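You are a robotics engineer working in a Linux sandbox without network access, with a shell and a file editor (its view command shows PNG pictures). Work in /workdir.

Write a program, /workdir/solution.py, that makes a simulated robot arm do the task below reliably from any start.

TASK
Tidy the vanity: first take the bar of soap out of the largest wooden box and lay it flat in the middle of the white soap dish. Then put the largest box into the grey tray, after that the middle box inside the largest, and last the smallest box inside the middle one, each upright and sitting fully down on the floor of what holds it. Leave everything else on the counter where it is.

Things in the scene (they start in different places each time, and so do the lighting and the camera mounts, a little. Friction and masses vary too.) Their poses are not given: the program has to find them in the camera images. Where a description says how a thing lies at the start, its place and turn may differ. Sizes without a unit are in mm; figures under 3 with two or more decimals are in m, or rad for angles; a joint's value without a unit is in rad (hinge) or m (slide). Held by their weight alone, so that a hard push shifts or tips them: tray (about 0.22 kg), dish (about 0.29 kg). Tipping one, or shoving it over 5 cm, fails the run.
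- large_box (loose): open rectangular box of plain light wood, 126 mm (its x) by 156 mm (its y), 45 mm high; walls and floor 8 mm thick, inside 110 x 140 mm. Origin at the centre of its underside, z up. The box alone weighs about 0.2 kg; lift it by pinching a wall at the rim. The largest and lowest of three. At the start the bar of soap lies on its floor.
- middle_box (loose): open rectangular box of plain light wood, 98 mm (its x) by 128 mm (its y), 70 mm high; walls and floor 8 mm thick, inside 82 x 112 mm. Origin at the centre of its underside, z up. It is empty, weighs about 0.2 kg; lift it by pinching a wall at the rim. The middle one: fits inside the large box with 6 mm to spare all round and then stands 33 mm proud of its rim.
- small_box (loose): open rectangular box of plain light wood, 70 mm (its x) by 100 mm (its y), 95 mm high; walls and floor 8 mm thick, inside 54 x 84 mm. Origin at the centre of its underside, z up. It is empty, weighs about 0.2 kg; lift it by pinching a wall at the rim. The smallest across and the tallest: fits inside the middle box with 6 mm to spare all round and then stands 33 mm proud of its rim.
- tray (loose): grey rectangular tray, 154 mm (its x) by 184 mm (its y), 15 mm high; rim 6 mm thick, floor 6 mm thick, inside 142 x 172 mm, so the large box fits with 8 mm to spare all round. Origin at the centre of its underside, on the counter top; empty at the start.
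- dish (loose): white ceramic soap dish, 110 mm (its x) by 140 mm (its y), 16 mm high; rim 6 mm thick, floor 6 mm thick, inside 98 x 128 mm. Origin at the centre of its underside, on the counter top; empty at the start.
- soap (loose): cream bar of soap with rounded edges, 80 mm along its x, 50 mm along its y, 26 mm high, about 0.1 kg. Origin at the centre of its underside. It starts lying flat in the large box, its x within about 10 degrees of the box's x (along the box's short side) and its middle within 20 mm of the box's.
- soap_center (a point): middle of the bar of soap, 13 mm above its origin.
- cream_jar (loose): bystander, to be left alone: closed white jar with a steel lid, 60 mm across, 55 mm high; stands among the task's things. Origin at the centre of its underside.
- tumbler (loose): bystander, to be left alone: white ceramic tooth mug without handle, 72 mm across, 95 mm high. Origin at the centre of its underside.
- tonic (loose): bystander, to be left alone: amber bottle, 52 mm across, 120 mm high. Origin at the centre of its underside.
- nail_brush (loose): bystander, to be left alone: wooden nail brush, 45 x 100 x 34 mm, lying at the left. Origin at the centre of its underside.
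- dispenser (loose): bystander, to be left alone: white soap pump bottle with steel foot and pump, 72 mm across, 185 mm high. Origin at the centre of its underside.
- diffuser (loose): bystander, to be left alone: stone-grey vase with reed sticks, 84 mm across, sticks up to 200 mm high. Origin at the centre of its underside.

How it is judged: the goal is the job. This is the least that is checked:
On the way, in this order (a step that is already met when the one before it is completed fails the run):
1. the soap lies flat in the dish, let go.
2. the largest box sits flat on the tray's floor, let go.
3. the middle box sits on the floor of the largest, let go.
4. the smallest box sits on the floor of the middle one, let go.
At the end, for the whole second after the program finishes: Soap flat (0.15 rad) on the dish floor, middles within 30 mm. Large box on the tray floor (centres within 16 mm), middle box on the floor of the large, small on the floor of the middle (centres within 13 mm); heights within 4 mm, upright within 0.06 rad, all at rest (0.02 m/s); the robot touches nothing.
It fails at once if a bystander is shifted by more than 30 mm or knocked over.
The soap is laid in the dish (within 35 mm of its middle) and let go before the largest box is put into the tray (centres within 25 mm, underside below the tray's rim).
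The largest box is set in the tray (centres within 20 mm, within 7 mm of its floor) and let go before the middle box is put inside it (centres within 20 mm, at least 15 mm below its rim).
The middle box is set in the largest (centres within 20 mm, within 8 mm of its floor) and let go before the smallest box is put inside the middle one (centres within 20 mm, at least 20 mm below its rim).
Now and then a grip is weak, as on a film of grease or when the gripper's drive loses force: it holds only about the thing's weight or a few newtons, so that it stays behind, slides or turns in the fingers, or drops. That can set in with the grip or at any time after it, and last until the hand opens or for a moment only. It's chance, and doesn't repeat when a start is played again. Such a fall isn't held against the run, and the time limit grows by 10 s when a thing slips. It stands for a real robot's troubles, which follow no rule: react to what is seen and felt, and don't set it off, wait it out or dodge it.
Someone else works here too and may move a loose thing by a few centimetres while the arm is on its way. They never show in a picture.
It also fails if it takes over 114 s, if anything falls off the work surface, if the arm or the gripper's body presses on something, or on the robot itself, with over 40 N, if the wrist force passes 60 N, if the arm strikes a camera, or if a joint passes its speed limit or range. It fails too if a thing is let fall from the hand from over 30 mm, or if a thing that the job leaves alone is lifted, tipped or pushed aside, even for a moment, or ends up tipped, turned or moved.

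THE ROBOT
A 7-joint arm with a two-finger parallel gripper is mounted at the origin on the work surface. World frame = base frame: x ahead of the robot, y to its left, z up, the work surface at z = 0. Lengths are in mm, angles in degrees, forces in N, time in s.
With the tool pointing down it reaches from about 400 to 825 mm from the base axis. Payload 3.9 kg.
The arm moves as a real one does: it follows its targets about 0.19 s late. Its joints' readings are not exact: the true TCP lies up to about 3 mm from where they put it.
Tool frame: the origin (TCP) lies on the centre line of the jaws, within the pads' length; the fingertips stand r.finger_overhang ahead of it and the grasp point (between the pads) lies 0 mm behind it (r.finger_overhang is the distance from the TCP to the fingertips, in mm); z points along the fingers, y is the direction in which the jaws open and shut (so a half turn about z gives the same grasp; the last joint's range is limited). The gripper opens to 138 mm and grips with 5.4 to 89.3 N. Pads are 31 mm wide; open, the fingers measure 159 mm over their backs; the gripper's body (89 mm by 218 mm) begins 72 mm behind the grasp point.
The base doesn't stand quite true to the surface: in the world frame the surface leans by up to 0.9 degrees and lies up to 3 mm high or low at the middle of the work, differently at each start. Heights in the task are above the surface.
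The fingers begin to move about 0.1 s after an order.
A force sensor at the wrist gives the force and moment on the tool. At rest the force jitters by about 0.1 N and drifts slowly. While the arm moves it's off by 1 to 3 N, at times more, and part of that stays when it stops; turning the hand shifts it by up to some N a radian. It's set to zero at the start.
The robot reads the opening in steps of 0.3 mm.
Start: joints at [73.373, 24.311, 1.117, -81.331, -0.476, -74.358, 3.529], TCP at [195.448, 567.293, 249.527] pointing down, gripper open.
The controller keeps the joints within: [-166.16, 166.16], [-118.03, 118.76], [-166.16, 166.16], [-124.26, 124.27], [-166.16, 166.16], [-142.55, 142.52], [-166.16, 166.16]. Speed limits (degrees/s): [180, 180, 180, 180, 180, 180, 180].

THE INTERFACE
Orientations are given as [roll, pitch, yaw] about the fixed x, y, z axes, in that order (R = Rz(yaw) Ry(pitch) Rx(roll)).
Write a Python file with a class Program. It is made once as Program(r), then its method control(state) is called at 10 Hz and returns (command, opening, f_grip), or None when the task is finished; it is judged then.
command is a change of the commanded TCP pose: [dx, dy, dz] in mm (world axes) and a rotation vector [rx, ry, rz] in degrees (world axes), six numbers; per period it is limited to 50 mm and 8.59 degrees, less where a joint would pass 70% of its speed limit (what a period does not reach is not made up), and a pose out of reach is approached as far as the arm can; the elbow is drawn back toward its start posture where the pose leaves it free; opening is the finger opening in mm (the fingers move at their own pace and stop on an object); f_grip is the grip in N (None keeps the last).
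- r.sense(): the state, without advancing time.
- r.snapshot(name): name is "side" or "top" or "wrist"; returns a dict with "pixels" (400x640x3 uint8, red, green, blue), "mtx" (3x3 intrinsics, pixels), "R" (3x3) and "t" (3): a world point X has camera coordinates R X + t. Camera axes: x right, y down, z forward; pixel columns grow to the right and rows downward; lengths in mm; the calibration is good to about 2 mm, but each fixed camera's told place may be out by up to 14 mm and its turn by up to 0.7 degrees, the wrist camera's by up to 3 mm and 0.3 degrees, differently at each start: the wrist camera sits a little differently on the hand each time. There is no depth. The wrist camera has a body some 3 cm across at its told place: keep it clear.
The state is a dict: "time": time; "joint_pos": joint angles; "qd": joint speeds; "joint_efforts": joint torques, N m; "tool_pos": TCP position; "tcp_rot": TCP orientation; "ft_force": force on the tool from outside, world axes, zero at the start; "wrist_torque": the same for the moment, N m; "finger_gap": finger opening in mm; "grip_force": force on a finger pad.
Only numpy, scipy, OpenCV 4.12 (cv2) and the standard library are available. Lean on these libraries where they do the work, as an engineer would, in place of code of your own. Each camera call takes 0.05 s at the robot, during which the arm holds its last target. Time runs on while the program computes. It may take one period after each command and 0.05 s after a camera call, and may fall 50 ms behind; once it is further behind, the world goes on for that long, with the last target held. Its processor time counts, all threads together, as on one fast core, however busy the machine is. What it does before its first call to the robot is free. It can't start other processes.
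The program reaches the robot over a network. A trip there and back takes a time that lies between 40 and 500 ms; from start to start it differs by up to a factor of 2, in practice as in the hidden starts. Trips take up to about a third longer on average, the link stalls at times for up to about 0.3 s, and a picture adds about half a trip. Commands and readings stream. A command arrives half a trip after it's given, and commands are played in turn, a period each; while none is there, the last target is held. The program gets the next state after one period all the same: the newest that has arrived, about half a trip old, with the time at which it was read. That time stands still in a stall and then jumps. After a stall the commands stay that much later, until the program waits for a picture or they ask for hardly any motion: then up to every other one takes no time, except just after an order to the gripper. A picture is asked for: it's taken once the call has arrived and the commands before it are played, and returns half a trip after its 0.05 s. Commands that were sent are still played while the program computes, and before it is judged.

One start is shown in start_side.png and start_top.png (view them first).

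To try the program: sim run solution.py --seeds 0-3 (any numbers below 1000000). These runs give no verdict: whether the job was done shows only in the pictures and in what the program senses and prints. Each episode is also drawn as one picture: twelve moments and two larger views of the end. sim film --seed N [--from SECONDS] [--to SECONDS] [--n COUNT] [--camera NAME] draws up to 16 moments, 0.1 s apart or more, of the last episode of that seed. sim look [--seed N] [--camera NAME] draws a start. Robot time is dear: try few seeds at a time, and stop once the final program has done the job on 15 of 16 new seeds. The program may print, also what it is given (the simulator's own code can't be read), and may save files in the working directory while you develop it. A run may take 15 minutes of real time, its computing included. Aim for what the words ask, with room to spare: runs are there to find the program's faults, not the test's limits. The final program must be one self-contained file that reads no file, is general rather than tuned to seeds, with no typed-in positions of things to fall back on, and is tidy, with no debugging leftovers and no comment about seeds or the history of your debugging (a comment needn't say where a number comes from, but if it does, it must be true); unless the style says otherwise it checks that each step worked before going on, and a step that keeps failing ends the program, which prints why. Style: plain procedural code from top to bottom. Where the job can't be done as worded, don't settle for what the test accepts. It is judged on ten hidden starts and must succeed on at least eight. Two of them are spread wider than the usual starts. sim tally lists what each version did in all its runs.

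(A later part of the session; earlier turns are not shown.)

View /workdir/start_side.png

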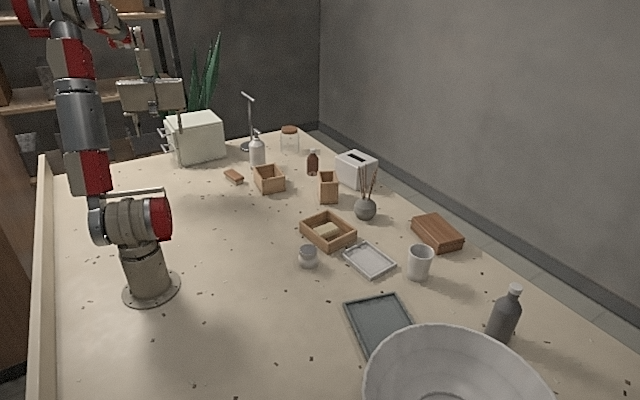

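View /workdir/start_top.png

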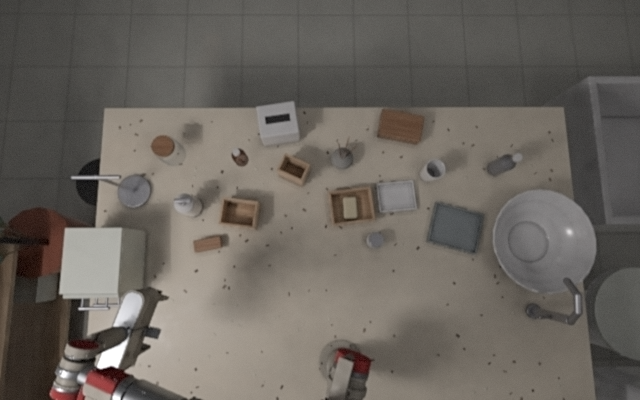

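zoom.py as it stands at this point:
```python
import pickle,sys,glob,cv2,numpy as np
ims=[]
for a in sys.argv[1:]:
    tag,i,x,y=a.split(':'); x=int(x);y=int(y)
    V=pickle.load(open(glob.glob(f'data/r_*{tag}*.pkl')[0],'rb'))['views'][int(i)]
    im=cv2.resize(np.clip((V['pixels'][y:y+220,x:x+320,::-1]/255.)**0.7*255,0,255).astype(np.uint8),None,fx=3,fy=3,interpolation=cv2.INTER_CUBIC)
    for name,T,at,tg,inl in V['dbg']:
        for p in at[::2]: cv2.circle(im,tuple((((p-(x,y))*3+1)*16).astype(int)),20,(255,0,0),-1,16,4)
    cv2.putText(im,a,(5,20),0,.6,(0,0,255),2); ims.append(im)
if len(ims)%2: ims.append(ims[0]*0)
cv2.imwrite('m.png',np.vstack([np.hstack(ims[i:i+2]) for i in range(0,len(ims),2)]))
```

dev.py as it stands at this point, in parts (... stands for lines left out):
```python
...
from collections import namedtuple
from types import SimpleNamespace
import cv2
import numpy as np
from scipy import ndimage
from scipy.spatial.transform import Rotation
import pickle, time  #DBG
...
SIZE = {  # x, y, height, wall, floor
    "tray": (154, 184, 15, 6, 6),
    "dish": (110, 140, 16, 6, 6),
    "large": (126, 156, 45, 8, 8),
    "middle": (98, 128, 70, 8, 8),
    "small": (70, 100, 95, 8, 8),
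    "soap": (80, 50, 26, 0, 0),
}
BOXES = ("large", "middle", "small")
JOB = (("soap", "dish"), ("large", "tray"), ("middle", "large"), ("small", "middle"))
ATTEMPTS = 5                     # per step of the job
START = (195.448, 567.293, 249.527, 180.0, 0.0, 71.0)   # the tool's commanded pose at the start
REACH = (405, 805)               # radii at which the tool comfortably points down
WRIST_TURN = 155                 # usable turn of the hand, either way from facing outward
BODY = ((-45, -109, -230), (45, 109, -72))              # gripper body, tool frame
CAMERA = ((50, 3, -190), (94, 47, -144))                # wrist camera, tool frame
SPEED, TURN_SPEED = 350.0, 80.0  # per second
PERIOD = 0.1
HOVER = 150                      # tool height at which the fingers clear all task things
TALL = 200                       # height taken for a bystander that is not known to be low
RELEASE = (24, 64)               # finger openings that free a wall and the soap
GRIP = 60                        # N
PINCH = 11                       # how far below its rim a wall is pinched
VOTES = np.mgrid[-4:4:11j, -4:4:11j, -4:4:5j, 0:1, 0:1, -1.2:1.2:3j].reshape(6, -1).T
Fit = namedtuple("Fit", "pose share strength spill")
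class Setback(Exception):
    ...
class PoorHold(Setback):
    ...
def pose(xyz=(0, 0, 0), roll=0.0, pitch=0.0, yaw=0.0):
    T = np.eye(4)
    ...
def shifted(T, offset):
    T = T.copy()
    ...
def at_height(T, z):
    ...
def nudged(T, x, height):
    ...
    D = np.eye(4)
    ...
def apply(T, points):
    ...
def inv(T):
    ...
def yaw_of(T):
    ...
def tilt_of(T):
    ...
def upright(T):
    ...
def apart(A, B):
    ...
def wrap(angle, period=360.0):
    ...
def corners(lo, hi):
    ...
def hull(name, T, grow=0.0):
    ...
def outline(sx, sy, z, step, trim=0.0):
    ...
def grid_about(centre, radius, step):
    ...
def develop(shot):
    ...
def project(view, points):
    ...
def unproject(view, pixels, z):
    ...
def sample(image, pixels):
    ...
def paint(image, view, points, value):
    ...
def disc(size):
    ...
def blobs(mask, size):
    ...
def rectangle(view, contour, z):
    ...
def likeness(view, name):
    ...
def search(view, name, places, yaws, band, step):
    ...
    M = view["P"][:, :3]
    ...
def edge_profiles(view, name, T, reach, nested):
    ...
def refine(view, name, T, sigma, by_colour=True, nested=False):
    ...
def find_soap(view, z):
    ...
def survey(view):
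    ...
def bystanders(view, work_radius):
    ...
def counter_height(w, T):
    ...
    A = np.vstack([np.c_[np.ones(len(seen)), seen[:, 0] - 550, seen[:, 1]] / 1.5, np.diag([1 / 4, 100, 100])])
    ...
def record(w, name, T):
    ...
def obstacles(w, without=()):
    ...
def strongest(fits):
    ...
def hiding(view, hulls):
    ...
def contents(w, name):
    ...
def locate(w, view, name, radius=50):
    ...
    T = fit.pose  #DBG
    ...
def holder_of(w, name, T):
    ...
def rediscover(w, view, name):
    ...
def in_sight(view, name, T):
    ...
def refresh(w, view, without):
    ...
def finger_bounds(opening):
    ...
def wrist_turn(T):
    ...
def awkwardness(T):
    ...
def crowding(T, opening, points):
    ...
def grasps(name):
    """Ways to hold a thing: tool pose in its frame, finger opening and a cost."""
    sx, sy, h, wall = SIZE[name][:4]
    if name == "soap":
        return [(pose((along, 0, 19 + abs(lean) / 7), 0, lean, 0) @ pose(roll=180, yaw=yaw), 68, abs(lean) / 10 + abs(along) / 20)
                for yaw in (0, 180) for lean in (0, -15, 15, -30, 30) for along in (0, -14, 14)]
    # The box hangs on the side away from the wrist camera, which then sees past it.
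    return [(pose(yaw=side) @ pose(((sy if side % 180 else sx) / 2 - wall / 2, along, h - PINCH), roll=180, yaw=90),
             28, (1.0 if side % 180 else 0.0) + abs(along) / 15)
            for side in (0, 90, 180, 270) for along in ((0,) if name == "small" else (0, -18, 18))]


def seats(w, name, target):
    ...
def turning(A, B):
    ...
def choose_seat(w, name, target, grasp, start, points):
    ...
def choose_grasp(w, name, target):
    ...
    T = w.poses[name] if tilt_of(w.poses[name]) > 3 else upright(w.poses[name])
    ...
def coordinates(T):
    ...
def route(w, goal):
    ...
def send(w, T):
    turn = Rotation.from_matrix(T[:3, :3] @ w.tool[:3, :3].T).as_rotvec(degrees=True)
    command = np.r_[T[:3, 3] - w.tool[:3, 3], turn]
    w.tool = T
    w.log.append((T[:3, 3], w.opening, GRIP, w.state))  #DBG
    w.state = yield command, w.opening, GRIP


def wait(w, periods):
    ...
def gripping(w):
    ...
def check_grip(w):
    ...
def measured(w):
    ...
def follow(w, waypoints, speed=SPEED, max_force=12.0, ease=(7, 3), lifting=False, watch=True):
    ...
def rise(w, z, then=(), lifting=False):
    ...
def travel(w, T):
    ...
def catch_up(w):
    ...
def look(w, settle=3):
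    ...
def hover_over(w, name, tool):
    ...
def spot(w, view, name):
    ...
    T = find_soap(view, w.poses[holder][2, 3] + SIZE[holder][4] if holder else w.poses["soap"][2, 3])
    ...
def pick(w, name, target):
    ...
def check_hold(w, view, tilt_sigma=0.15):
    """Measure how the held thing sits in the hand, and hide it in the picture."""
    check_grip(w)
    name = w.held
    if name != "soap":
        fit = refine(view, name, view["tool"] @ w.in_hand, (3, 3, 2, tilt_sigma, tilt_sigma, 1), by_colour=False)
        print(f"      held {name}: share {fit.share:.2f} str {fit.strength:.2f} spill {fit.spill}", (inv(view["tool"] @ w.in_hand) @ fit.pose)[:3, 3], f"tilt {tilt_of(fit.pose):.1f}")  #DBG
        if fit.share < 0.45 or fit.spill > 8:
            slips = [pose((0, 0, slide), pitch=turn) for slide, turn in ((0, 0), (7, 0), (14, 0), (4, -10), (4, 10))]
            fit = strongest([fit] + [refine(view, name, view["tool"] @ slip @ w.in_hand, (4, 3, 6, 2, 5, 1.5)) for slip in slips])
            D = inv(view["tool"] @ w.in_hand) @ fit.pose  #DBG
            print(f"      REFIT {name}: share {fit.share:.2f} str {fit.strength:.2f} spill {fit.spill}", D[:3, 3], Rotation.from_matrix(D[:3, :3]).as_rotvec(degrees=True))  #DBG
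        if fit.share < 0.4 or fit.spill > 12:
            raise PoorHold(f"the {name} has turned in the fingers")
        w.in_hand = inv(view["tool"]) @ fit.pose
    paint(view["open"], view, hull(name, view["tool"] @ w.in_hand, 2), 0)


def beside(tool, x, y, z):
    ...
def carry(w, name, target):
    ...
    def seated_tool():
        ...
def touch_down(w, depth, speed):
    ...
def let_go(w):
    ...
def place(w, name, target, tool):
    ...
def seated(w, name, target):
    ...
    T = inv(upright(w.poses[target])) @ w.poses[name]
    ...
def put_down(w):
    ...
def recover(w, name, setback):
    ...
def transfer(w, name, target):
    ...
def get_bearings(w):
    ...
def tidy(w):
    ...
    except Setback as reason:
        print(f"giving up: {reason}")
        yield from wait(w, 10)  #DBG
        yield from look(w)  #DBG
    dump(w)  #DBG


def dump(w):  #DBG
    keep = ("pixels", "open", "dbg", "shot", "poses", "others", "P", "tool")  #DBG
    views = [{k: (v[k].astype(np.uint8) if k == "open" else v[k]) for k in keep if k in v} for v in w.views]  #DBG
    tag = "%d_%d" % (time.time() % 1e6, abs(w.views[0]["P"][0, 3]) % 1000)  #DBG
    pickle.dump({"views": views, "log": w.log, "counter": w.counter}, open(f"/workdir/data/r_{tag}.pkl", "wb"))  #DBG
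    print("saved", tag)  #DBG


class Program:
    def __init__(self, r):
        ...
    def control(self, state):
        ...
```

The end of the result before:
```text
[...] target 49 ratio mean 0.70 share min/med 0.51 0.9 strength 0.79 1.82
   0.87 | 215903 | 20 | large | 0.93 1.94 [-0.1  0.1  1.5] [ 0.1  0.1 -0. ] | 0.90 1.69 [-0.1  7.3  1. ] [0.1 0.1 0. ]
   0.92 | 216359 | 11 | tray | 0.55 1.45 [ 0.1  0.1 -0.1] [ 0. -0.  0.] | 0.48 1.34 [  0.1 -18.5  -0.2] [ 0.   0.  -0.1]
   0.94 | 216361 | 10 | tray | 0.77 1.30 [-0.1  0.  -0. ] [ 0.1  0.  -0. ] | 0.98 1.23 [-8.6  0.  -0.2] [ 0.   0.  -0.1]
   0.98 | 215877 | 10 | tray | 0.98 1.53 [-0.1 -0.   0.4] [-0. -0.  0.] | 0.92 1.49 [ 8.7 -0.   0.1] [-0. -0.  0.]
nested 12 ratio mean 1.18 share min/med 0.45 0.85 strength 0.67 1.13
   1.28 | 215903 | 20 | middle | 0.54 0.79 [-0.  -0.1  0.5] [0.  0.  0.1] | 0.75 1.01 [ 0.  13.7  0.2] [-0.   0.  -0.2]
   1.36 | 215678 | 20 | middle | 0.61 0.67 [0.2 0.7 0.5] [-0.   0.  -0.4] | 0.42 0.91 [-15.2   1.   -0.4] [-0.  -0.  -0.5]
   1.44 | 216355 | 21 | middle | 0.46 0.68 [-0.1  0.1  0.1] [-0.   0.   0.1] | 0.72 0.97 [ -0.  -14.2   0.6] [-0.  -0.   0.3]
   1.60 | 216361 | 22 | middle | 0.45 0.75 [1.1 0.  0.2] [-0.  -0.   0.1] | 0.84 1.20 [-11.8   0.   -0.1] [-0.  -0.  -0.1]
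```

```bash
cd /workdir; python3 zoom.py 216361_25:8:0:90 216361_25:10:0:70 216359:19:130:90 216359:20:40:90 216359:7:110:100 216361_25:5:110:100
```

View /workdir/m.png

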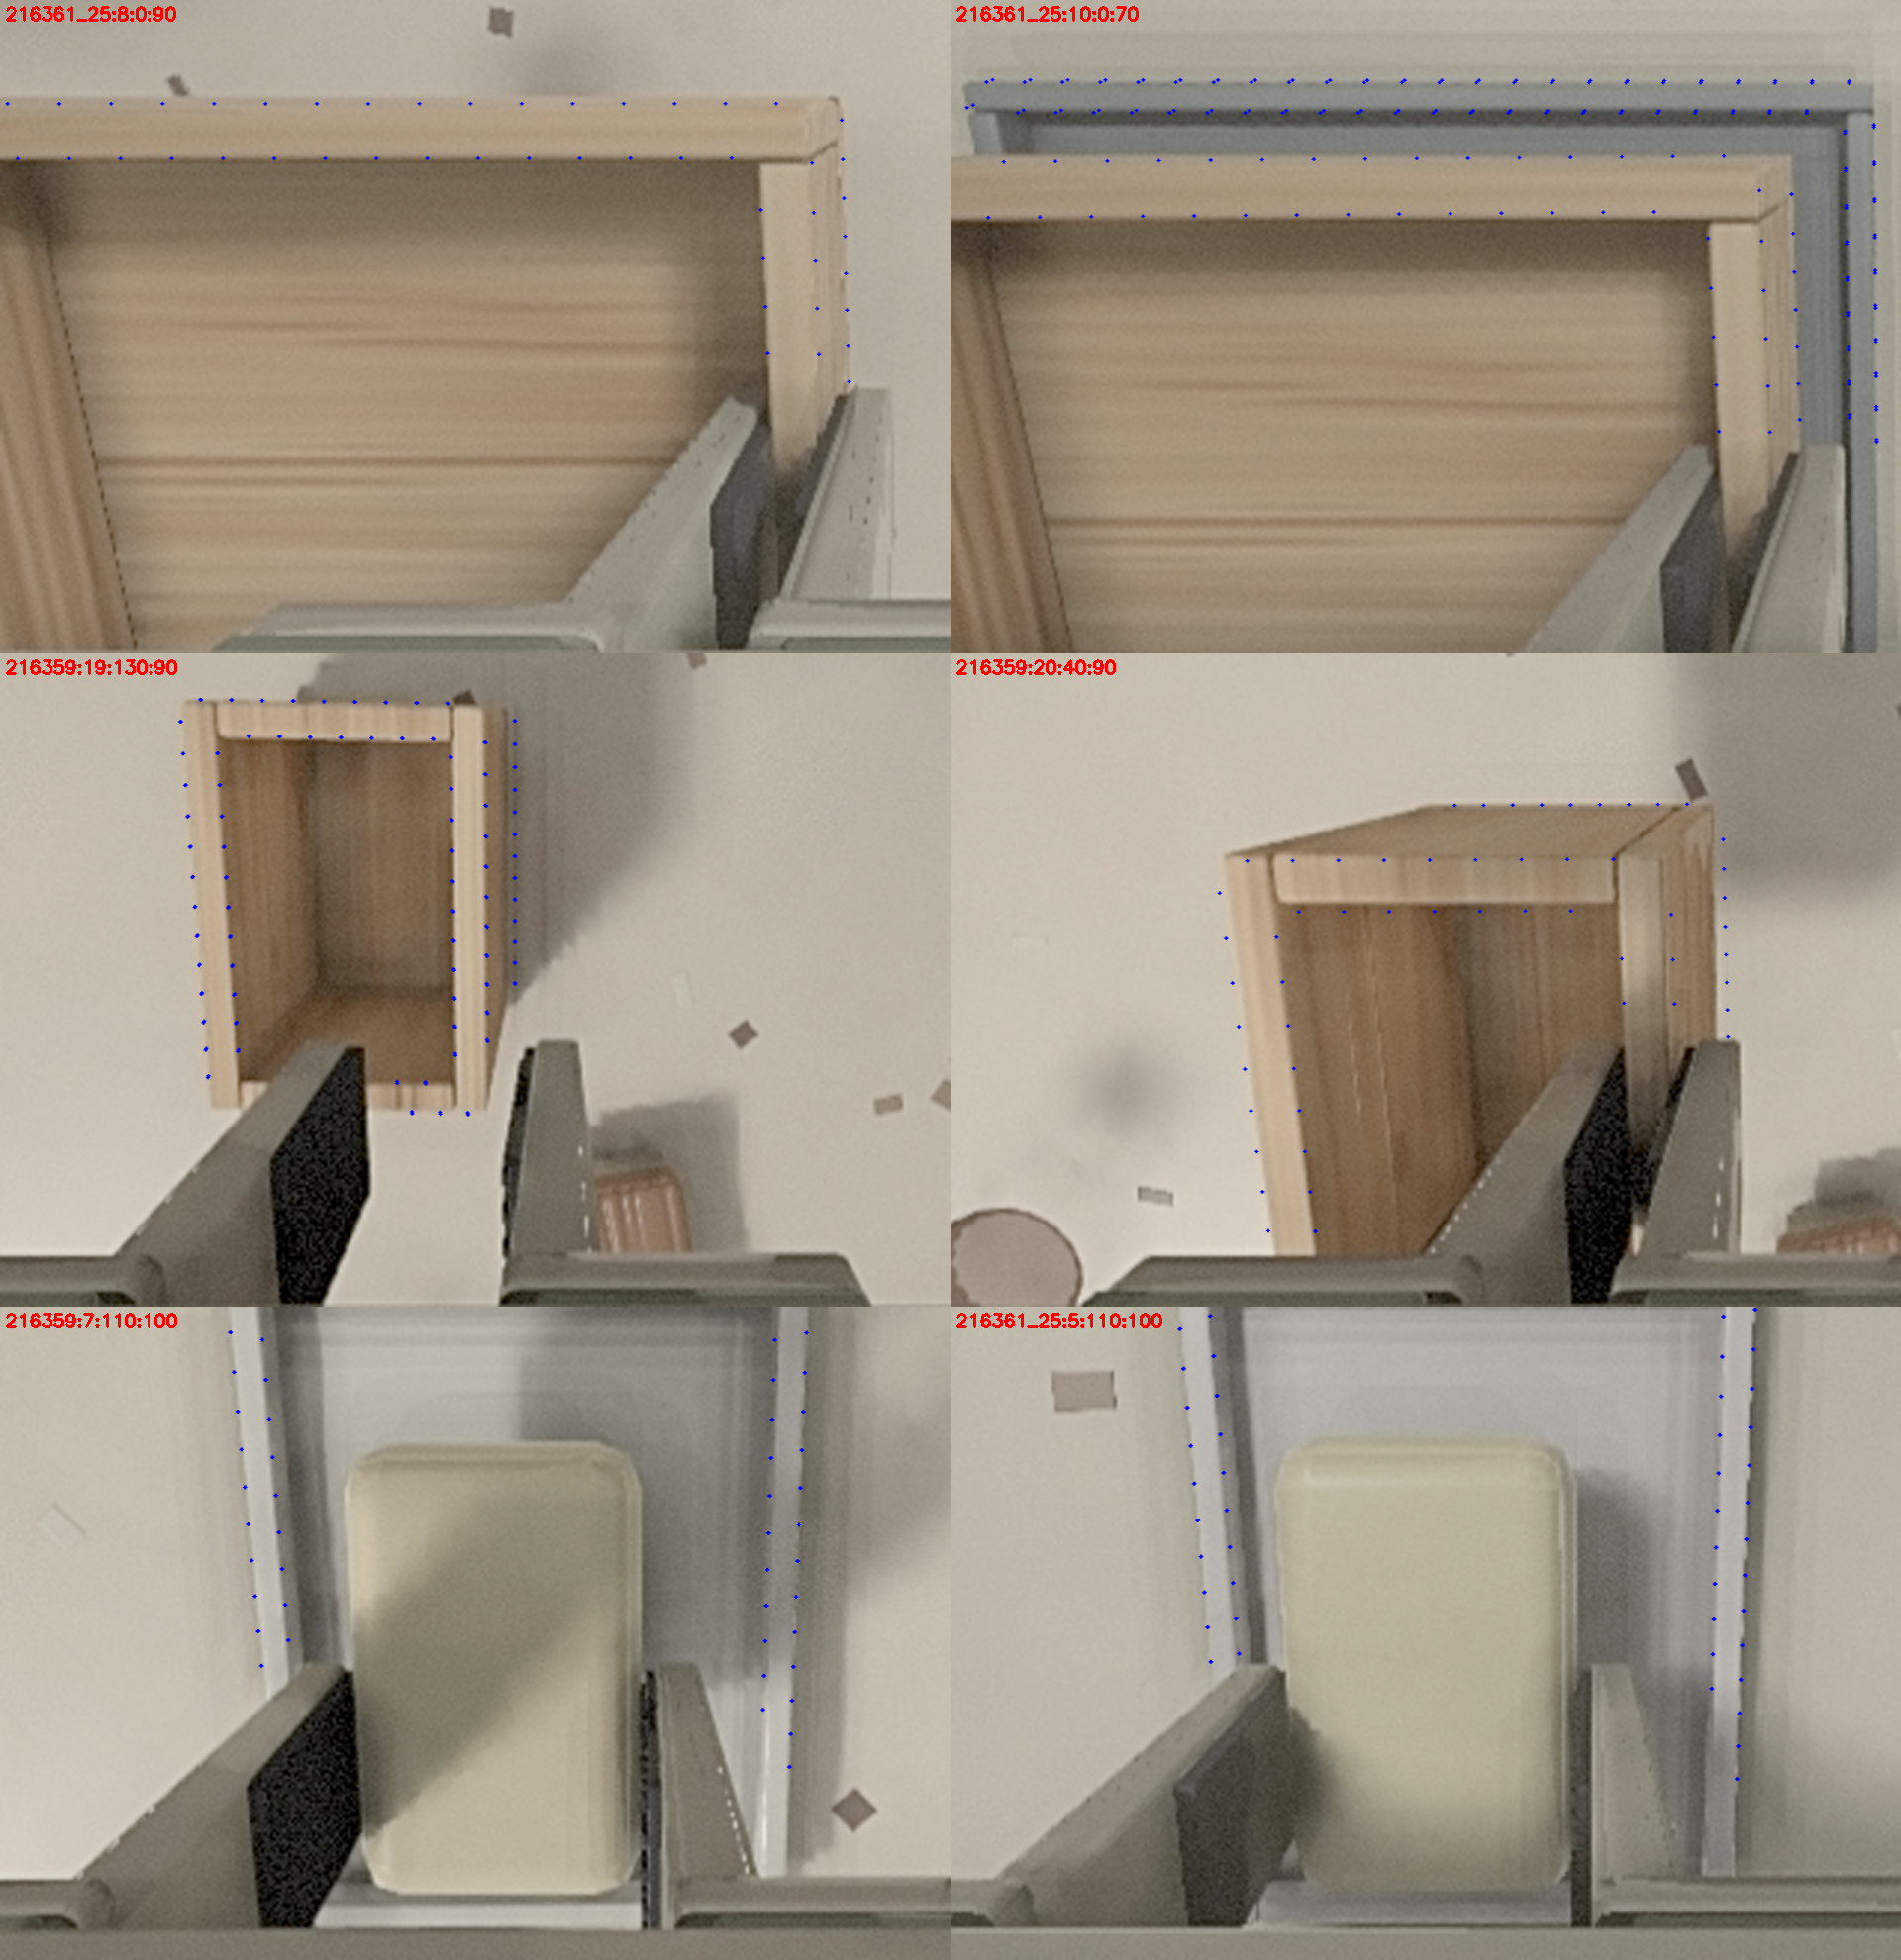

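```bash
cd /workdir; python3 - <<'E'
s=open('dev.py').read()
def rep(a,b):
    global s
    assert s.count(a)>=1,a
    s=s.replace(a,b)
def between(a,b,new):
    global s
    i=s.index(a); j=s.index(b,i); s=s[:i]+new+s[j:]
rep("abs(lean) / 10 + abs(along) / 20","abs(lean) / 10 + abs(along) / 4")
rep("(1.0 if side % 180 else 0.0) + abs(along) / 15",'(side % 180 > 0) * (3 if name == "large" else 1) + abs(along) / 6')
between('        fit = refine(view, name, view["tool"] @ w.in_hand, (3, 3, 2,','        if fit.share < 0.4 or fit.spill > 12','''        def slipped(slide, turn, sigma):
            return refine(view, name, view["tool"] @ pose((0, 0, slide), pitch=turn) @ w.in_hand, sigma, by_colour=bool(turn))

        fit = slipped(0, 0, (3, 3, 2, tilt_sigma, tilt_sigma, 1))
        print(f"      held {name}: share {fit.share:.2f} str {fit.strength:.2f} spill {fit.spill}", (inv(view["tool"] @ w.in_hand) @ fit.pose)[:3, 3], f"tilt {tilt_of(fit.pose):.1f}"); first = fit.pose  #DBG
        fit = strongest([fit._replace(strength=fit.strength + 0.25)]
                        + [slipped(slide, 0, (3, 3, 4, 0.3, 0.3, 1)) for slide in (5, 10, 15)])
        if fit.share < 0.45 or fit.spill > 8:
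            fit = strongest([fit] + [slipped(4, turn, (4, 3, 6, 2, 5, 1.5)) for turn in (-16, -8, -2, 2, 8, 16)])
        D = inv(view["tool"] @ w.in_hand) @ fit.pose  #DBG
        if fit.pose is not first: print(f"      REFIT {name}: share {fit.share:.2f} str {fit.strength:.2f} spill {fit.spill}", D[:3, 3], Rotation.from_matrix(D[:3, :3]).as_rotvec(degrees=True))  #DBG
''')
rep("    w.state = yield command, w.opening, GRIP\n",'''    w.state = yield command, w.opening, GRIP if not inject(w) else 5.4\n''')
rep("def dump(w):  #DBG",'''import os, random  #DBG
PLAN = eval(open("/workdir/inject.txt").read()) if os.path.exists("/workdir/inject.txt") else {}  #DBG
def inject(w, st={}):  #DBG
    if w.held in PLAN and w.opening == 0:  #DBG
        st[w.held] = st.get(w.held, 0) + 1; st["on"] = w.held if st[w.held] > PLAN[w.held] else None  #DBG
        if st[w.held] == PLAN[w.held] + 1: print("INJECT", w.held, w.state["time"])  #DBG
    if st.get("on") and w.opening > 0: PLAN.pop(st.pop("on"))  #DBG
    return bool(st.get("on"))  #DBG
def dump(w):  #DBG''')
open('dev.py','w').write(s)
E
echo '{"soap":random.SystemRandom().randint(20,32),"large":random.SystemRandom().randint(20,32),"middle":random.SystemRandom().randint(20,32),"small":random.SystemRandom().randint(20,32)}' > inject.txt
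sim run dev.py --seeds 31-33 > o.txt; grep -v "grasp cost\|held \|: score" o.txt | cut -c1-200
```

```text
seed 31: stopped at 114.01 s: out of time (114.01 s, 2.03 s of it while the program computed)
  peaks (forces smoothed over 0.04 s; joint_speed as a share of its limit): {'wrist_N': 12.53, 'joint_speed': 0.52}; upsets: ['dish was moved 18 mm at 11.3 s']
  printed:
    {'tray': 0.77, 'dish': 0.89, 'large': 0.72, 'middle': 0.77, 'small': 0.83}
        look 1 t=3.7 [455.  83. 240. 180.   0.   0.] err [-0.8  0.4 -0.1] -0.06 gap 68.2 grip 0 [ 0.2 -0.3 -0.7]
          soap blob [458.3  73.   21.8] -4.6 80.8 51.3
      soap t=3.7
        look 2 t=5.5 [433.3  75.  150.  180.    0.   -4.6] err [0.3 0.3 0.6] -0.01 gap 68.2 grip 0 [-0.  -0.5 -0.2]
          soap blob [458.5  73.2  22.6] -4.5 80.6 51.7
        look 3 t=10.1 [458.5  73.2  94.  180.    0.   -4.5] err [  0.3   0.3 -10.7] 0.01 gap 49.9 grip 60 [-0.3 -0.4 -1. ]
    INJECT soap 11.975
        look 4 t=12.5 [ 409.2 -241.4   94.   180.     0.   -84. ] err [-0.9  0.6 -1.2] -0.05 gap 49.9 grip 5 [-0.4 -0.5 -2.7]
        look 5 t=14.5 [ 418.1 -272.7   48.4  180.     0.   -84.5] err [ 0.4 -0.2 -0.5] 0.03 gap 49.9 grip 5 [-0.9 -0.1 -1.5]
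          landed 0.4 from expected [-0.1 -0.3]
        look 6 t=20.0 [ 415.7 -247.4  150.   180.     0.   -84.5] err [ 0.4 -2.1 -0.6] -0.09 gap 64.0 grip 0 [-0.6 -0.6 -0.9]
          soap blob [ 416.7 -272.9   18.1] -84.6 79.0 50.4
          seated soap: [-1.3 -0.5  6. ] yaw 90.0
      large t=20.0
        look 7 t=23.7 [520.   49.8 150.  180.    0.   88.6] err [-1.  -3.5  0.3] -0.33 gap 27.8 grip 0 [-0.2 -0.1 -0.7]
    26.9 s: the grip on the large is weak
          NO TOUCH
        look 8 t=31.1 [522.   52.8 150.  180.    0.   88.6] err [ 0.3 -3.  -1.3] -0.48 gap 24.0 grip 0 [ 0.1  0.5 -0.8]
            cand 0.92 2.12 [467.8  80.2  -3. ] -1.6 1.4
            cand 0.76 1.57 [468.2  80.3  -2.4] -1.7 2.1
            cand 0.71 1.44 [469.8  80.3   0.1] -2.0 3.9
            cand 0.78 1.59 [468.2  80.3  -2.4] -1.7 2.1
            cand 0.78 1.59 [468.2  80.3  -2.5] -1.7 2.1
            cand 0.63 1.56 [468.1  80.   -2.9] -1.5 2.9
          rediscovered [467.8  80.2  -3. ] -1.6 1.4 None
          seated large: [-60.6 197.8  -3. ] yaw -15.6
        look 9 t=32.9 [526.   53.5 150.  180.    0.   88.4] err [ 0.  -0.6  0.2] -0.07 gap 27.8 grip 0 [-0.9  0.1 -0.2]
    INJECT large 35.7917
    36.1 s: the grip on the large is weak
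          NO TOUCH
        look 10 t=40.3 [526.1  53.7 150.  180.    0.   88.4] err [ 0.2 -4.3 -1.2] -0.57 gap 24.0 grip 0 [-0.7  0.2 -0.6]
            cand 0.97 2.18 [473.4  80.6  -2.8] -1.8 1.5
            cand 0.90 1.87 [473.5  80.7  -2.6] -1.8 2.0
            cand 0.92 1.87 [473.6  80.7  -2.6] -1.8 2.0
            cand 0.92 1.89 [473.5  80.7  -2.6] -1.8 1.9
            cand 0.91 1.87 [473.6  80.7  -2.6] -1.8 2.0
            cand 0.79 1.71 [473.6  80.6  -2.6] -1.8 2.3
          rediscovered [473.4  80.6  -2.8] -1.8 1.5 None
          seated large: [-55.1 196.9  -2.8] yaw -15.8
        look 11 t=42.1 [531.6  53.8 150.  180.    0.   88.2] err [-0.1  0.1  0.1] -0.01 gap 27.8 grip 0 [-0.2  0.3 -0.3]
        look 12 t=46.2 [532.2  78.9  71.1 180.    0.   88.2] err [-0.8  0.4 -8.1] -0.05 gap 7.7 grip 60 [-0.4 -0.2 -2.4]
        look 13 t=48.3 [632.5 -82.4  80.2 181.5   0.3 104. ] err [ 0.   0.5 -0.1] 0.04 gap 7.7 grip 60 [-0.7 -0.1 -2.4]
        look 14 t=50.0 [634.7 -76.6  58.4 181.3   0.1 103.5] err [ 0.1 -0.   0.3] -0.02 gap 7.7 grip 60 [-0.5  0.1 -2.3]
          landed 6.7 from expected [ 0.5 -0.1]
        look 15 t=54.6 [ 640.2 -101.2  150.   180.     0.   103.4] err [-1.1  0.9 -3.2] -0.21 gap 24.0 grip 0 [-0.1 -0.3 -1.2]
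          seated large: [ 0.4 -0.4 10. ] yaw -0.2
      middle t=54.8
        look 16 t=57.7 [641.3 187.  150.  180.    0.   -8. ] err [0.1 2.5 3.5] 0.21 gap 28.2 grip 0 [-0.4 -0.6 -0.4]
    60.3 s: the grip on the middle is weak
          NO TOUCH
        look 17 t=63.5 [643.5 191.2 150.  180.    0.   -8.1] err [1.6 2.9 0.3] 0.26 gap 24.0 grip 0 [-0.4 -0.4 -1. ]
            cand 0.67 1.40 [677.3 244.7   1.8] -8.1 0.6
            cand 0.71 1.27 [677.5 244.8   1.8] -8.1 0.7
            cand 0.84 1.18 [678.2 245.2   0.8] -8.5 2.0
            cand 0.71 1.27 [677.1 244.8   1.7] -8.1 0.5
            cand 0.58 1.00 [672.1 245.6   0.4] -7.4 4.0
            cand 0.85 1.34 [678.4 244.7   1.3] -8.5 2.0
            cand 0.80 1.43 [677.3 244.9   1.1] -8.4 1.0
            cand 0.84 1.18 [678.2 245.2   0.9] -8.5 2.0
            cand 0.36 0.68 [680.7 251.6  -0.4] -8.6 8.9
            cand 0.67 1.24 [677.4 244.7   1.8] -8.1 0.6
            cand 0.65 1.06 [678.1 241.9   4.4] -8.0 1.6
            cand 0.40 0.33 [675.2 227.1  28.3] -8.1 4.4
          rediscovered [677.3 244.9   1.1] -8.4 1.0 None
          seated middle: [172.  303.7  -3.2] yaw -21.6
        look 18 t=65.6 [643.8 189.2 150.  180.    0.   -8.4] err [-0.2  0.  -0. ] -0.00 gap 28.2 grip 0 [-0.3 -0.8 -0.6]
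        look 19 t=70.1 [668.6 185.5 175.5 180.    0.   -8.4] err [  1.3   0.4 -10.4] 0.01 gap 8.0 grip 42 [ 0.5 -0.  -2.1]
    INJECT middle 70.4833
        look 20 t=72.7 [ 565.1 -113.4  175.8  179.6    1.2   13.1] err [0.5 0.3 0.6] -0.01 gap 8.3 grip 5 [-0.2 -0.1 -2.6]
        look 21 t=74.8 [ 591.7 -148.4  128.3  179.8    1.4   13.1] err [ 0.7 -0.5  0.8] -0.05 gap 8.3 grip 5 [-0.3 -0.2 -2.7]
          landed -1.6 from expected [ 0.2 -0.3]
        look 22 t=81.0 [ 566.9 -154.2  155.5  180.     0.    13.3] err [ 4.9  1.6 -0.8] 0.08 gap 24.0 grip 0 [-0.3  0.3 -0.8]
          seated middle: [-0.7  1.2  6.9] yaw 0.6
      small t=81.0
        look 23 t=84.0 [555.3 329.2 170.  180.    0.   14. ] err [-0.7  0.8 -0.2] 0.18 gap 27.8 grip 0 [-0.  -0.7 -0.6]
        look 24 t=88.2 [581.2 339.2 185.1 180.    0.   12.8] err [  0.6  -0.7 -10.7] -0.08 gap 7.7 grip 60 [ 0.1 -0.6 -1. ]
    INJECT small 89.9
        look 25 t=91.0 [ 559.5 -102.8  199.8  180.     0.3   13.5] err [-0.7 -0.8  1.7] -0.23 gap 8.0 grip 5 [ 0.1 -0.6 -2.1]
        look 26 t=93.0 [ 587.9 -135.8  183.2  180.1    0.7   13.4] err [0.2 0.2 0.4] 0.06 gap 8.0 grip 5 [ 0.1 -0.2 -2.2]
        look 27 t=94.6 [ 592.4 -134.4  183.1  180.1    0.7   13.3] err [-0.   0.  -0.1] -0.01 gap 8.0 grip 5 [-0.1 -0.5 -2.3]
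    96.1 s: the hand met something on its way
    96.7 s: the grip on the small is weak
        look 28 t=106.1 [ 595.2 -314.7  171.6  180.     0.    13.4] err [ 6.4  0.7 -0.2] 0.14 gap 24.0 grip 0 [-0.3 -0.8 -0.3]
            cand 0.90 1.85 [ 620.8 -262.5   -3.9] 8.1 1.0
            cand 0.88 1.64 [ 621.2 -262.1   -4.1] 8.2 1.3
            cand 0.88 1.62 [ 621.1 -262.    -4.1] 8.2 1.3
            cand 0.88 1.63 [ 621.2 -262.3   -4. ] 8.2 1.3
            cand 0.49 0.97 [ 619.4 -267.9   -0.7] 9.4 2.7
            cand 0.85 1.63 [ 621.2 -261.9   -4.2] 8.3 1.4
          rediscovered [ 620.8 -262.5   -3.9] 8.1 1.0 None
          seated small: [  -4.  -175.5  -15.1] yaw -5.2
        look 29 t=107.8 [ 602.5 -311.6  166.1  180.     0.     8.1] err [-0.3  0.1 -0. ] 0.02 gap 27.8 grip 0 [-0.2 -0.2 -0.8]
        look 30 t=112.1 [ 627.7 -308.8  186.2  180.     0.     8.3] err [  0.4  -0.2 -11.1] 0.00 gap 7.7 grip 60 [-0.2 -0.5 -1.1]
seed 32: ran (80.28 s, 0.89 s of it while the program computed)
  peaks (forces smoothed over 0.04 s; joint_speed as a share of its limit): {'wrist_N': 14.3, 'joint_speed': 0.39}
  printed:
    {'tray': 0.78, 'dish': 0.83, 'large': 0.67, 'middle': 0.59, 'small': 0.5}
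        look 1 t=3.7 [480.9 264.7 240.  180.    0.  -28. ] err [-0.2 -0.1 -0.4] -0.05 gap 68.2 grip 0 [-0.4  1.  -0.2]
          soap blob [505.7 240.7  25.9] -34.0 80.7 51.8
      soap t=3.7
        look 2 t=5.6 [484.9 254.6 150.  180.    0.  -34. ] err [-0.2  0.4 -0.2] -0.04 gap 68.2 grip 0 [-0.5  0.5 -0.2]
          soap blob [505.9 239.9  25.6] -33.1 80.3 51.5
        look 3 t=10.4 [505.9 239.9 109.  180.    0.  -33.1] err [  0.3   0.1 -10.8] -0.01 gap 49.9 grip 60 [-0.2  1.1 -1.3]
    INJECT soap 11.1333
        look 4 t=13.8 [ 553.7 -378.4  109.   180.     0.  -164. ] err [-2.1 -0.2  0.1] -0.15 gap 49.9 grip 5 [-0.2  0.9 -2.1]
        look 5 t=15.8 [ 531.7 -392.6   53.3  180.     0.  -164.3] err [-0.2  0.2 -0.8] 0.01 gap 49.9 grip 5 [ 0.2  0.9 -1.6]
          landed 0.4 from expected [-0.1 -0.3]
        look 6 t=21.7 [ 555.1 -386.1  150.   180.     0.  -164.6] err [-1.  -1.7 -0.3] -0.10 gap 64.0 grip 0 [ 1.3  2.4 -0.7]
          soap blob [ 531.5 -394.8   23.9] 15.4 79.3 47.7
          seated soap: [-1.2 -2.1  6. ] yaw -0.4
      large t=21.9
        look 7 t=25.4 [ 465.7  287.2  150.   180.     0.  -118.3] err [ 0.1 -0.8  0.1] -0.00 gap 28.2 grip 0 [ 0.3  1.2 -0.6]
        look 8 t=30.1 [ 454.8  264.   124.5  180.     0.  -118.5] err [  0.3   0.1 -11.2] -0.01 gap 7.7 grip 60 [ 0.2  1.4 -1.7]
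    INJECT large 31.425
        look 9 t=33.3 [ 618.3 -193.4  125.2  179.7   -0.1  -76. ] err [-0.9  0.2  0.5] -0.20 gap 8.3 grip 5 [-0.1  0.9 -2.3]
        look 10 t=35.4 [ 608.5 -223.    72.1  179.6   -0.1  -75.6] err [ 0.  -0.2  0.3] 0.02 gap 8.3 grip 5 [-0.2  1.1 -1.9]
          landed -3.3 from expected [ 0.5 -0.2]
        look 11 t=41.8 [ 603.  -197.8  150.   180.     0.   -76.2] err [ 4.6 -0.5 -0.6] 0.32 gap 24.0 grip 0 [ 0.1  2.  -0.1]
          seated large: [ 3.7 -0.2  4.8] yaw 0.1
      middle t=41.9
        look 12 t=44.4 [459.1  26.5 150.  180.    0.  -86. ] err [-0.1 -0.2  0.3] 0.01 gap 28.2 grip 0 [ 0.2  1.1 -0.4]
        look 13 t=48.7 [465.2   1.5 131.1 180.    0.  -87.8] err [ -1.3   0.2 -11.2] -0.07 gap 7.7 grip 60 [-0.2  0.5 -2.7]
    INJECT middle 49.3833
        look 14 t=51.1 [ 636.  -195.1  146.5  179.8    0.   -76.2] err [-0.3 -0.5  0.1] -0.20 gap 8.3 grip 5 [-0.2  1.1 -2.7]
        look 15 t=53.0 [ 623.9 -218.5  130.5  179.9    0.1  -75.9] err [0.6 1.7 0.2] 0.11 gap 8.3 grip 5 [-0.2  1.  -2.6]
          landed -0.5 from expected [ 0.2 -0.4]
        look 16 t=59.5 [ 617.9 -193.6  160.   180.     0.   -76.2] err [4.5 3.8 1. ] 0.52 gap 24.0 grip 0 [-0.4  1.  -0.3]
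          seated middle: [ 1.2 -0.   8. ] yaw 0.2
      small t=59.6
        look 17 t=61.9 [676.5  46.1 170.  180.   -0.  -20. ] err [-0.4  0.3  0.2] 0.09 gap 28.2 grip 0 [ 0.4  0.8 -0.4]
        look 18 t=66.3 [700.8  34.7 190.  180.    0.  -20.4] err [  0.5  -2.  -11. ] -0.16 gap 7.7 grip 60 [-0.4  0.3 -2.5]
    INJECT small 67.2417
        look 19 t=69.8 [ 688.1 -198.   203.3  179.7    0.  -166.2] err [-0.8  0.9  1.6] 0.07 gap 8.0 grip 5 [ 0.   0.6 -2.5]
        look 20 t=71.8 [ 657.6 -164.3  186.1  179.7    0.3 -165.8] err [0.2 1.7 0.2] 0.16 gap 8.0 grip 5 [ 0.3  1.3 -2.8]
          landed 0.3 from expected [0.4 0.2]
        look 21 t=78.8 [ 682.6 -157.5  194.3  180.     0.  -165.8] err [-3.  -3.4  3.4] -0.21 gap 24.0 grip 0 [-0.2  0.9 -0.8]
          seated small: [ 1.4 -1.4  8.6] yaw 0.3
    done
    saved 216657_659
seed 33: ran (90.6 s, 2.48 s of it while the program computed)
  peaks (forces smoothed over 0.04 s; joint_speed as a share of its limit): {'wrist_N': 15.01, 'joint_speed': 0.47}; upsets: ['dish was moved 18 mm at 11.5 s']
  printed:
    {'tray': 0.75, 'dish': 0.84, 'large': 0.82, 'middle': 0.85, 'small': 0.84}
        look 1 t=3.6 [405.4  55.7 240.  180.    0.   10. ] err [-1.4  0.   0. ] -0.16 gap 67.8 grip 0 [ 0.9 -0.4 -0.3]
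          soap blob [437.6  43.3  24.2] 14.4 80.4 50.2
      soap t=3.6
        look 2 t=5.4 [413.4  37.1 150.  180.    0.   14.4] err [ 0.1 -0.   0.5] -0.04 gap 67.8 grip 0 [ 0.7 -0.2 -0.1]
          soap blob [437.5  43.3  23.9] 14.5 79.3 50.5
        look 3 t=10.1 [437.5  43.3 162.1 180.   15.   14.5] err [ -0.7  -0.  -11.5] -0.01 gap 49.9 grip 60 [ 1.1 -0.8 -0.7]
    INJECT soap 11.3583
        look 4 t=12.7 [ 683.1 -250.6  162.1  180.    15.   104. ] err [-2.3 -1.9  1.3] -0.10 gap 49.9 grip 5 [ 0.3 -0.7 -1.4]
        look 5 t=15.1 [ 693.2 -219.2   50.9  180.    15.   104.7] err [-0.2  0.   0.2] -0.05 gap 49.9 grip 5 [ 0.3 -0.3 -0.9]
          landed 1.5 from expected [ 0.2 -0.3]
        look 6 t=20.3 [ 699.3 -243.2  150.   180.     0.   104.6] err [ -4.  -10.5   8.3] -0.90 gap 64.0 grip 0 [ 1.8  3.1 -0.6]
          soap blob [ 693.1 -219.5   18.9] -76.1 80.0 49.7
          seated soap: [-0.1 -0.8  6. ] yaw 89.3
      large t=20.8
        look 7 t=23.3 [499.1  45.3 150.  180.    0.   99.5] err [ 0.3 -0.5  0.1] -0.01 gap 28.2 grip 0 [ 0.6 -0.6 -0.4]
        look 8 t=27.4 [491.7  71.1 109.7 180.    0.   99.5] err [  0.1   0.8 -11.6] -0.04 gap 7.7 grip 60 [ 0.4 -0.5 -1.8]
    INJECT large 28.5167
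        look 9 t=30.2 [ 511.3 -343.6  110.4  179.6   -0.2   86. ] err [-0.1  0.8  0.2] 0.10 gap 8.3 grip 5 [ 0.6 -0.7 -2.3]
        look 10 t=32.2 [ 553.2 -324.4   69.7  179.6   -0.    86.4] err [ 1.3 -0.   1. ] 0.06 gap 10.6 grip 5 [ 0.7 -0.7 -1.6]
          REFIT large: share 0.48 str 1.17 spill 20 [ 7.4 -5.4 -8.7] [-8.1 -2.8  0.2]
    32.2 s: the large has turned in the fingers
        look 11 t=39.6 [ 351.7 -299.3  150.   180.     0.    86.4] err [-0.6  0.8 -1.2] -0.14 gap 24.0 grip 0 [-0.2 -0.3 -0.4]
            cand 0.84 2.32 [ 293.3 -270.9    7.7] -3.8 0.4
            cand 0.81 2.50 [ 292.7 -271.     6.9] -3.7 1.2
            cand 0.85 2.11 [ 293.  -271.     7.4] -3.7 0.8
            cand 0.81 2.47 [ 292.7 -271.     7. ] -3.7 1.1
            cand 0.81 2.49 [ 292.7 -271.     7. ] -3.7 1.1
            cand 0.82 2.48 [ 292.7 -271.     6.9] -3.7 1.1
          rediscovered [ 292.7 -271.     6.9] -3.7 1.2 None
          seated large: [-203.5   36.2    8.1] yaw -0.1
        look 12 t=41.4 [ 349.9 -299.8  150.   180.     0.    86.3] err [ 1.3 -0.8  1. ] 0.04 gap 28.2 grip 0 [ 0.7 -0.4 -0.2]
        look 13 t=45.3 [ 351.8 -274.6   70.1  180.     0.    86.2] err [-0.4  0.6 -5.2] -0.07 gap 7.7 grip 60 [ 0.9 -0.9 -1.7]
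        look 14 t=47.4 [ 510.7 -341.4   83.5  179.1   -0.6   86.4] err [-0.4  0.3 -0.1] -0.01 gap 7.7 grip 60 [ 0.6 -0.4 -2.4]
        look 15 t=49.1 [ 466.4 -349.1  159.1  179.4   -0.4   86.5] err [-0.1 -0.2 -0.3] -0.04 gap 7.7 grip 60 [ 0.9 -0.3 -1.9]
        look 16 t=50.7 [ 466.6 -349.2  159.3  179.5   -0.3   86.7] err [-0.4  0.4 -0.3] -0.01 gap 7.7 grip 60 [ 0.8 -0.8 -1.8]
        look 17 t=52.2 [ 466.6 -349.2  159.3  179.5   -0.3   86.7] err [-0.2  0.1 -0. ] -0.01 gap 7.7 grip 60 [ 0.3 -0.8 -2.3]
        look 18 t=53.8 [ 466.6 -349.2  159.3  179.5   -0.3   86.7] err [ 0.1 -0.1  0.3] -0.00 gap 7.7 grip 60 [ 0.5 -0.8 -2.2]
    54.8 s: the large could not be lined up with the tray
        look 19 t=56.5 [ 466.6 -349.3  184.6  179.5   -0.3   86.7] err [ 0.1  0.1 -3.6] -0.01 gap 7.7 grip 60 [ 0.3 -0.8 -1.9]
        look 20 t=58.4 [ 512.1 -341.9   83.9  179.5   -0.3   86.7] err [-1.7  0.7 -0.6] -0.01 gap 7.7 grip 60 [ 0.4 -0.4 -1.9]
        look 21 t=60.2 [ 466.5 -349.2  159.1  179.5   -0.    86.6] err [ 0.2  0.2 -0.4] 0.01 gap 7.7 grip 60 [ 0.7 -0.9 -2.4]
        look 22 t=61.7 [ 466.6 -349.3  159.2  179.5    0.    86.7] err [-0.3  0.2 -0.1] -0.04 gap 7.7 grip 60 [ 0.6 -0.5 -2.3]
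        look 23 t=63.3 [ 466.6 -349.3  159.3  179.5    0.    86.7] err [-0.5 -0.2 -0.1] -0.02 gap 7.7 grip 60 [ 0.4 -0.3 -2. ]
        look 24 t=64.9 [ 466.6 -349.3  159.2  179.5    0.    86.7] err [-0.2  0.2 -0.1] 0.03 gap 7.7 grip 60 [ 0.4 -0.6 -2. ]
    65.8 s: the large could not be lined up with the tray
        look 25 t=67.4 [ 466.6 -349.3  179.2  179.5    0.    86.7] err [ 0.   0.  -3.8] 0.02 gap 7.7 grip 60 [ 0.2 -0.6 -2. ]
        look 26 t=69.2 [ 512.1 -341.9   84.4  179.5    0.    86.7] err [-2.5  1.2 -1.1] -0.00 gap 7.7 grip 60 [ 0.6 -0.5 -2.2]
        look 27 t=71.0 [ 466.6 -349.2  159.2  179.5    0.1   86.7] err [ 0.2  0.2 -0.4] 0.01 gap 7.7 grip 60 [ 0.7 -0.7 -2.2]
        look 28 t=72.6 [ 466.6 -349.3  159.3  179.5    0.2   86.7] err [-0.3  0.1 -0.1] -0.03 gap 7.7 grip 60 [ 0.9 -0.8 -2.3]
        look 29 t=74.2 [ 466.6 -349.4  159.3  179.5    0.2   86.7] err [-0.4 -0.  -0.1] -0.02 gap 7.7 grip 60 [ 0.8 -0.6 -2.3]
        look 30 t=75.7 [ 466.6 -349.4  159.3  179.5    0.2   86.7] err [-0.4 -0.  -0.1] -0.02 gap 7.7 grip 60 [ 0.6 -0.6 -2.2]
    76.7 s: the large could not be lined up with the tray
        look 31 t=78.3 [ 466.6 -349.4  179.3  179.5    0.2   86.7] err [ 0.2  0.2 -3.8] 0.05 gap 7.7 grip 60 [ 0.5 -0.8 -1.4]
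        look 32 t=80.2 [ 512.1 -341.9   84.3  179.5    0.2   86.7] err [-2.5  1.3 -1.2] -0.00 gap 7.7 grip 60 [ 0.5 -0.3 -1.8]
        look 33 t=81.9 [ 466.6 -349.2  159.2  179.5    0.2   86.7] err [ 0.2  0.2 -0.4] 0.01 gap 7.7 grip 60 [ 0.5 -0.9 -2. ]
        look 34 t=83.5 [ 466.7 -349.4  159.3  179.5    0.2   86.7] err [-0.3  0.1 -0.1] -0.03 gap 7.7 grip 60 [ 0.5 -1.  -2. ]
        look 35 t=85.1 [ 466.7 -349.4  159.3  179.5    0.2   86.7] err [-0.3  0.1 -0.1] -0.04 gap 7.7 grip 60 [ 0.7 -0.9 -1.9]
        look 36 t=86.7 [ 466.7 -349.4  159.3  179.5    0.2   86.7] err [-0.4 -0.1 -0.1] -0.02 gap 7.7 grip 60 [ 0.6 -0.6 -1.9]
    87.6 s: the large could not be lined up with the tray
    giving up: 5 attempts did not get the large into the tray
        look 37 t=89.2 [ 466.7 -349.4  159.3  179.5    0.2   86.7] err [-0.3  0.3 -0.1] 0.03 gap 7.7 grip 60 [ 0.6 -0.8 -1.9]
    saved 216664_364
seed 31 drawn, picture: /workdir/pics/film_17_31.png
seed 32 drawn, picture: /workdir/pics/film_17_32.png
seed 33 drawn, picture: /workdir/pics/film_17_33.png
3 run
```

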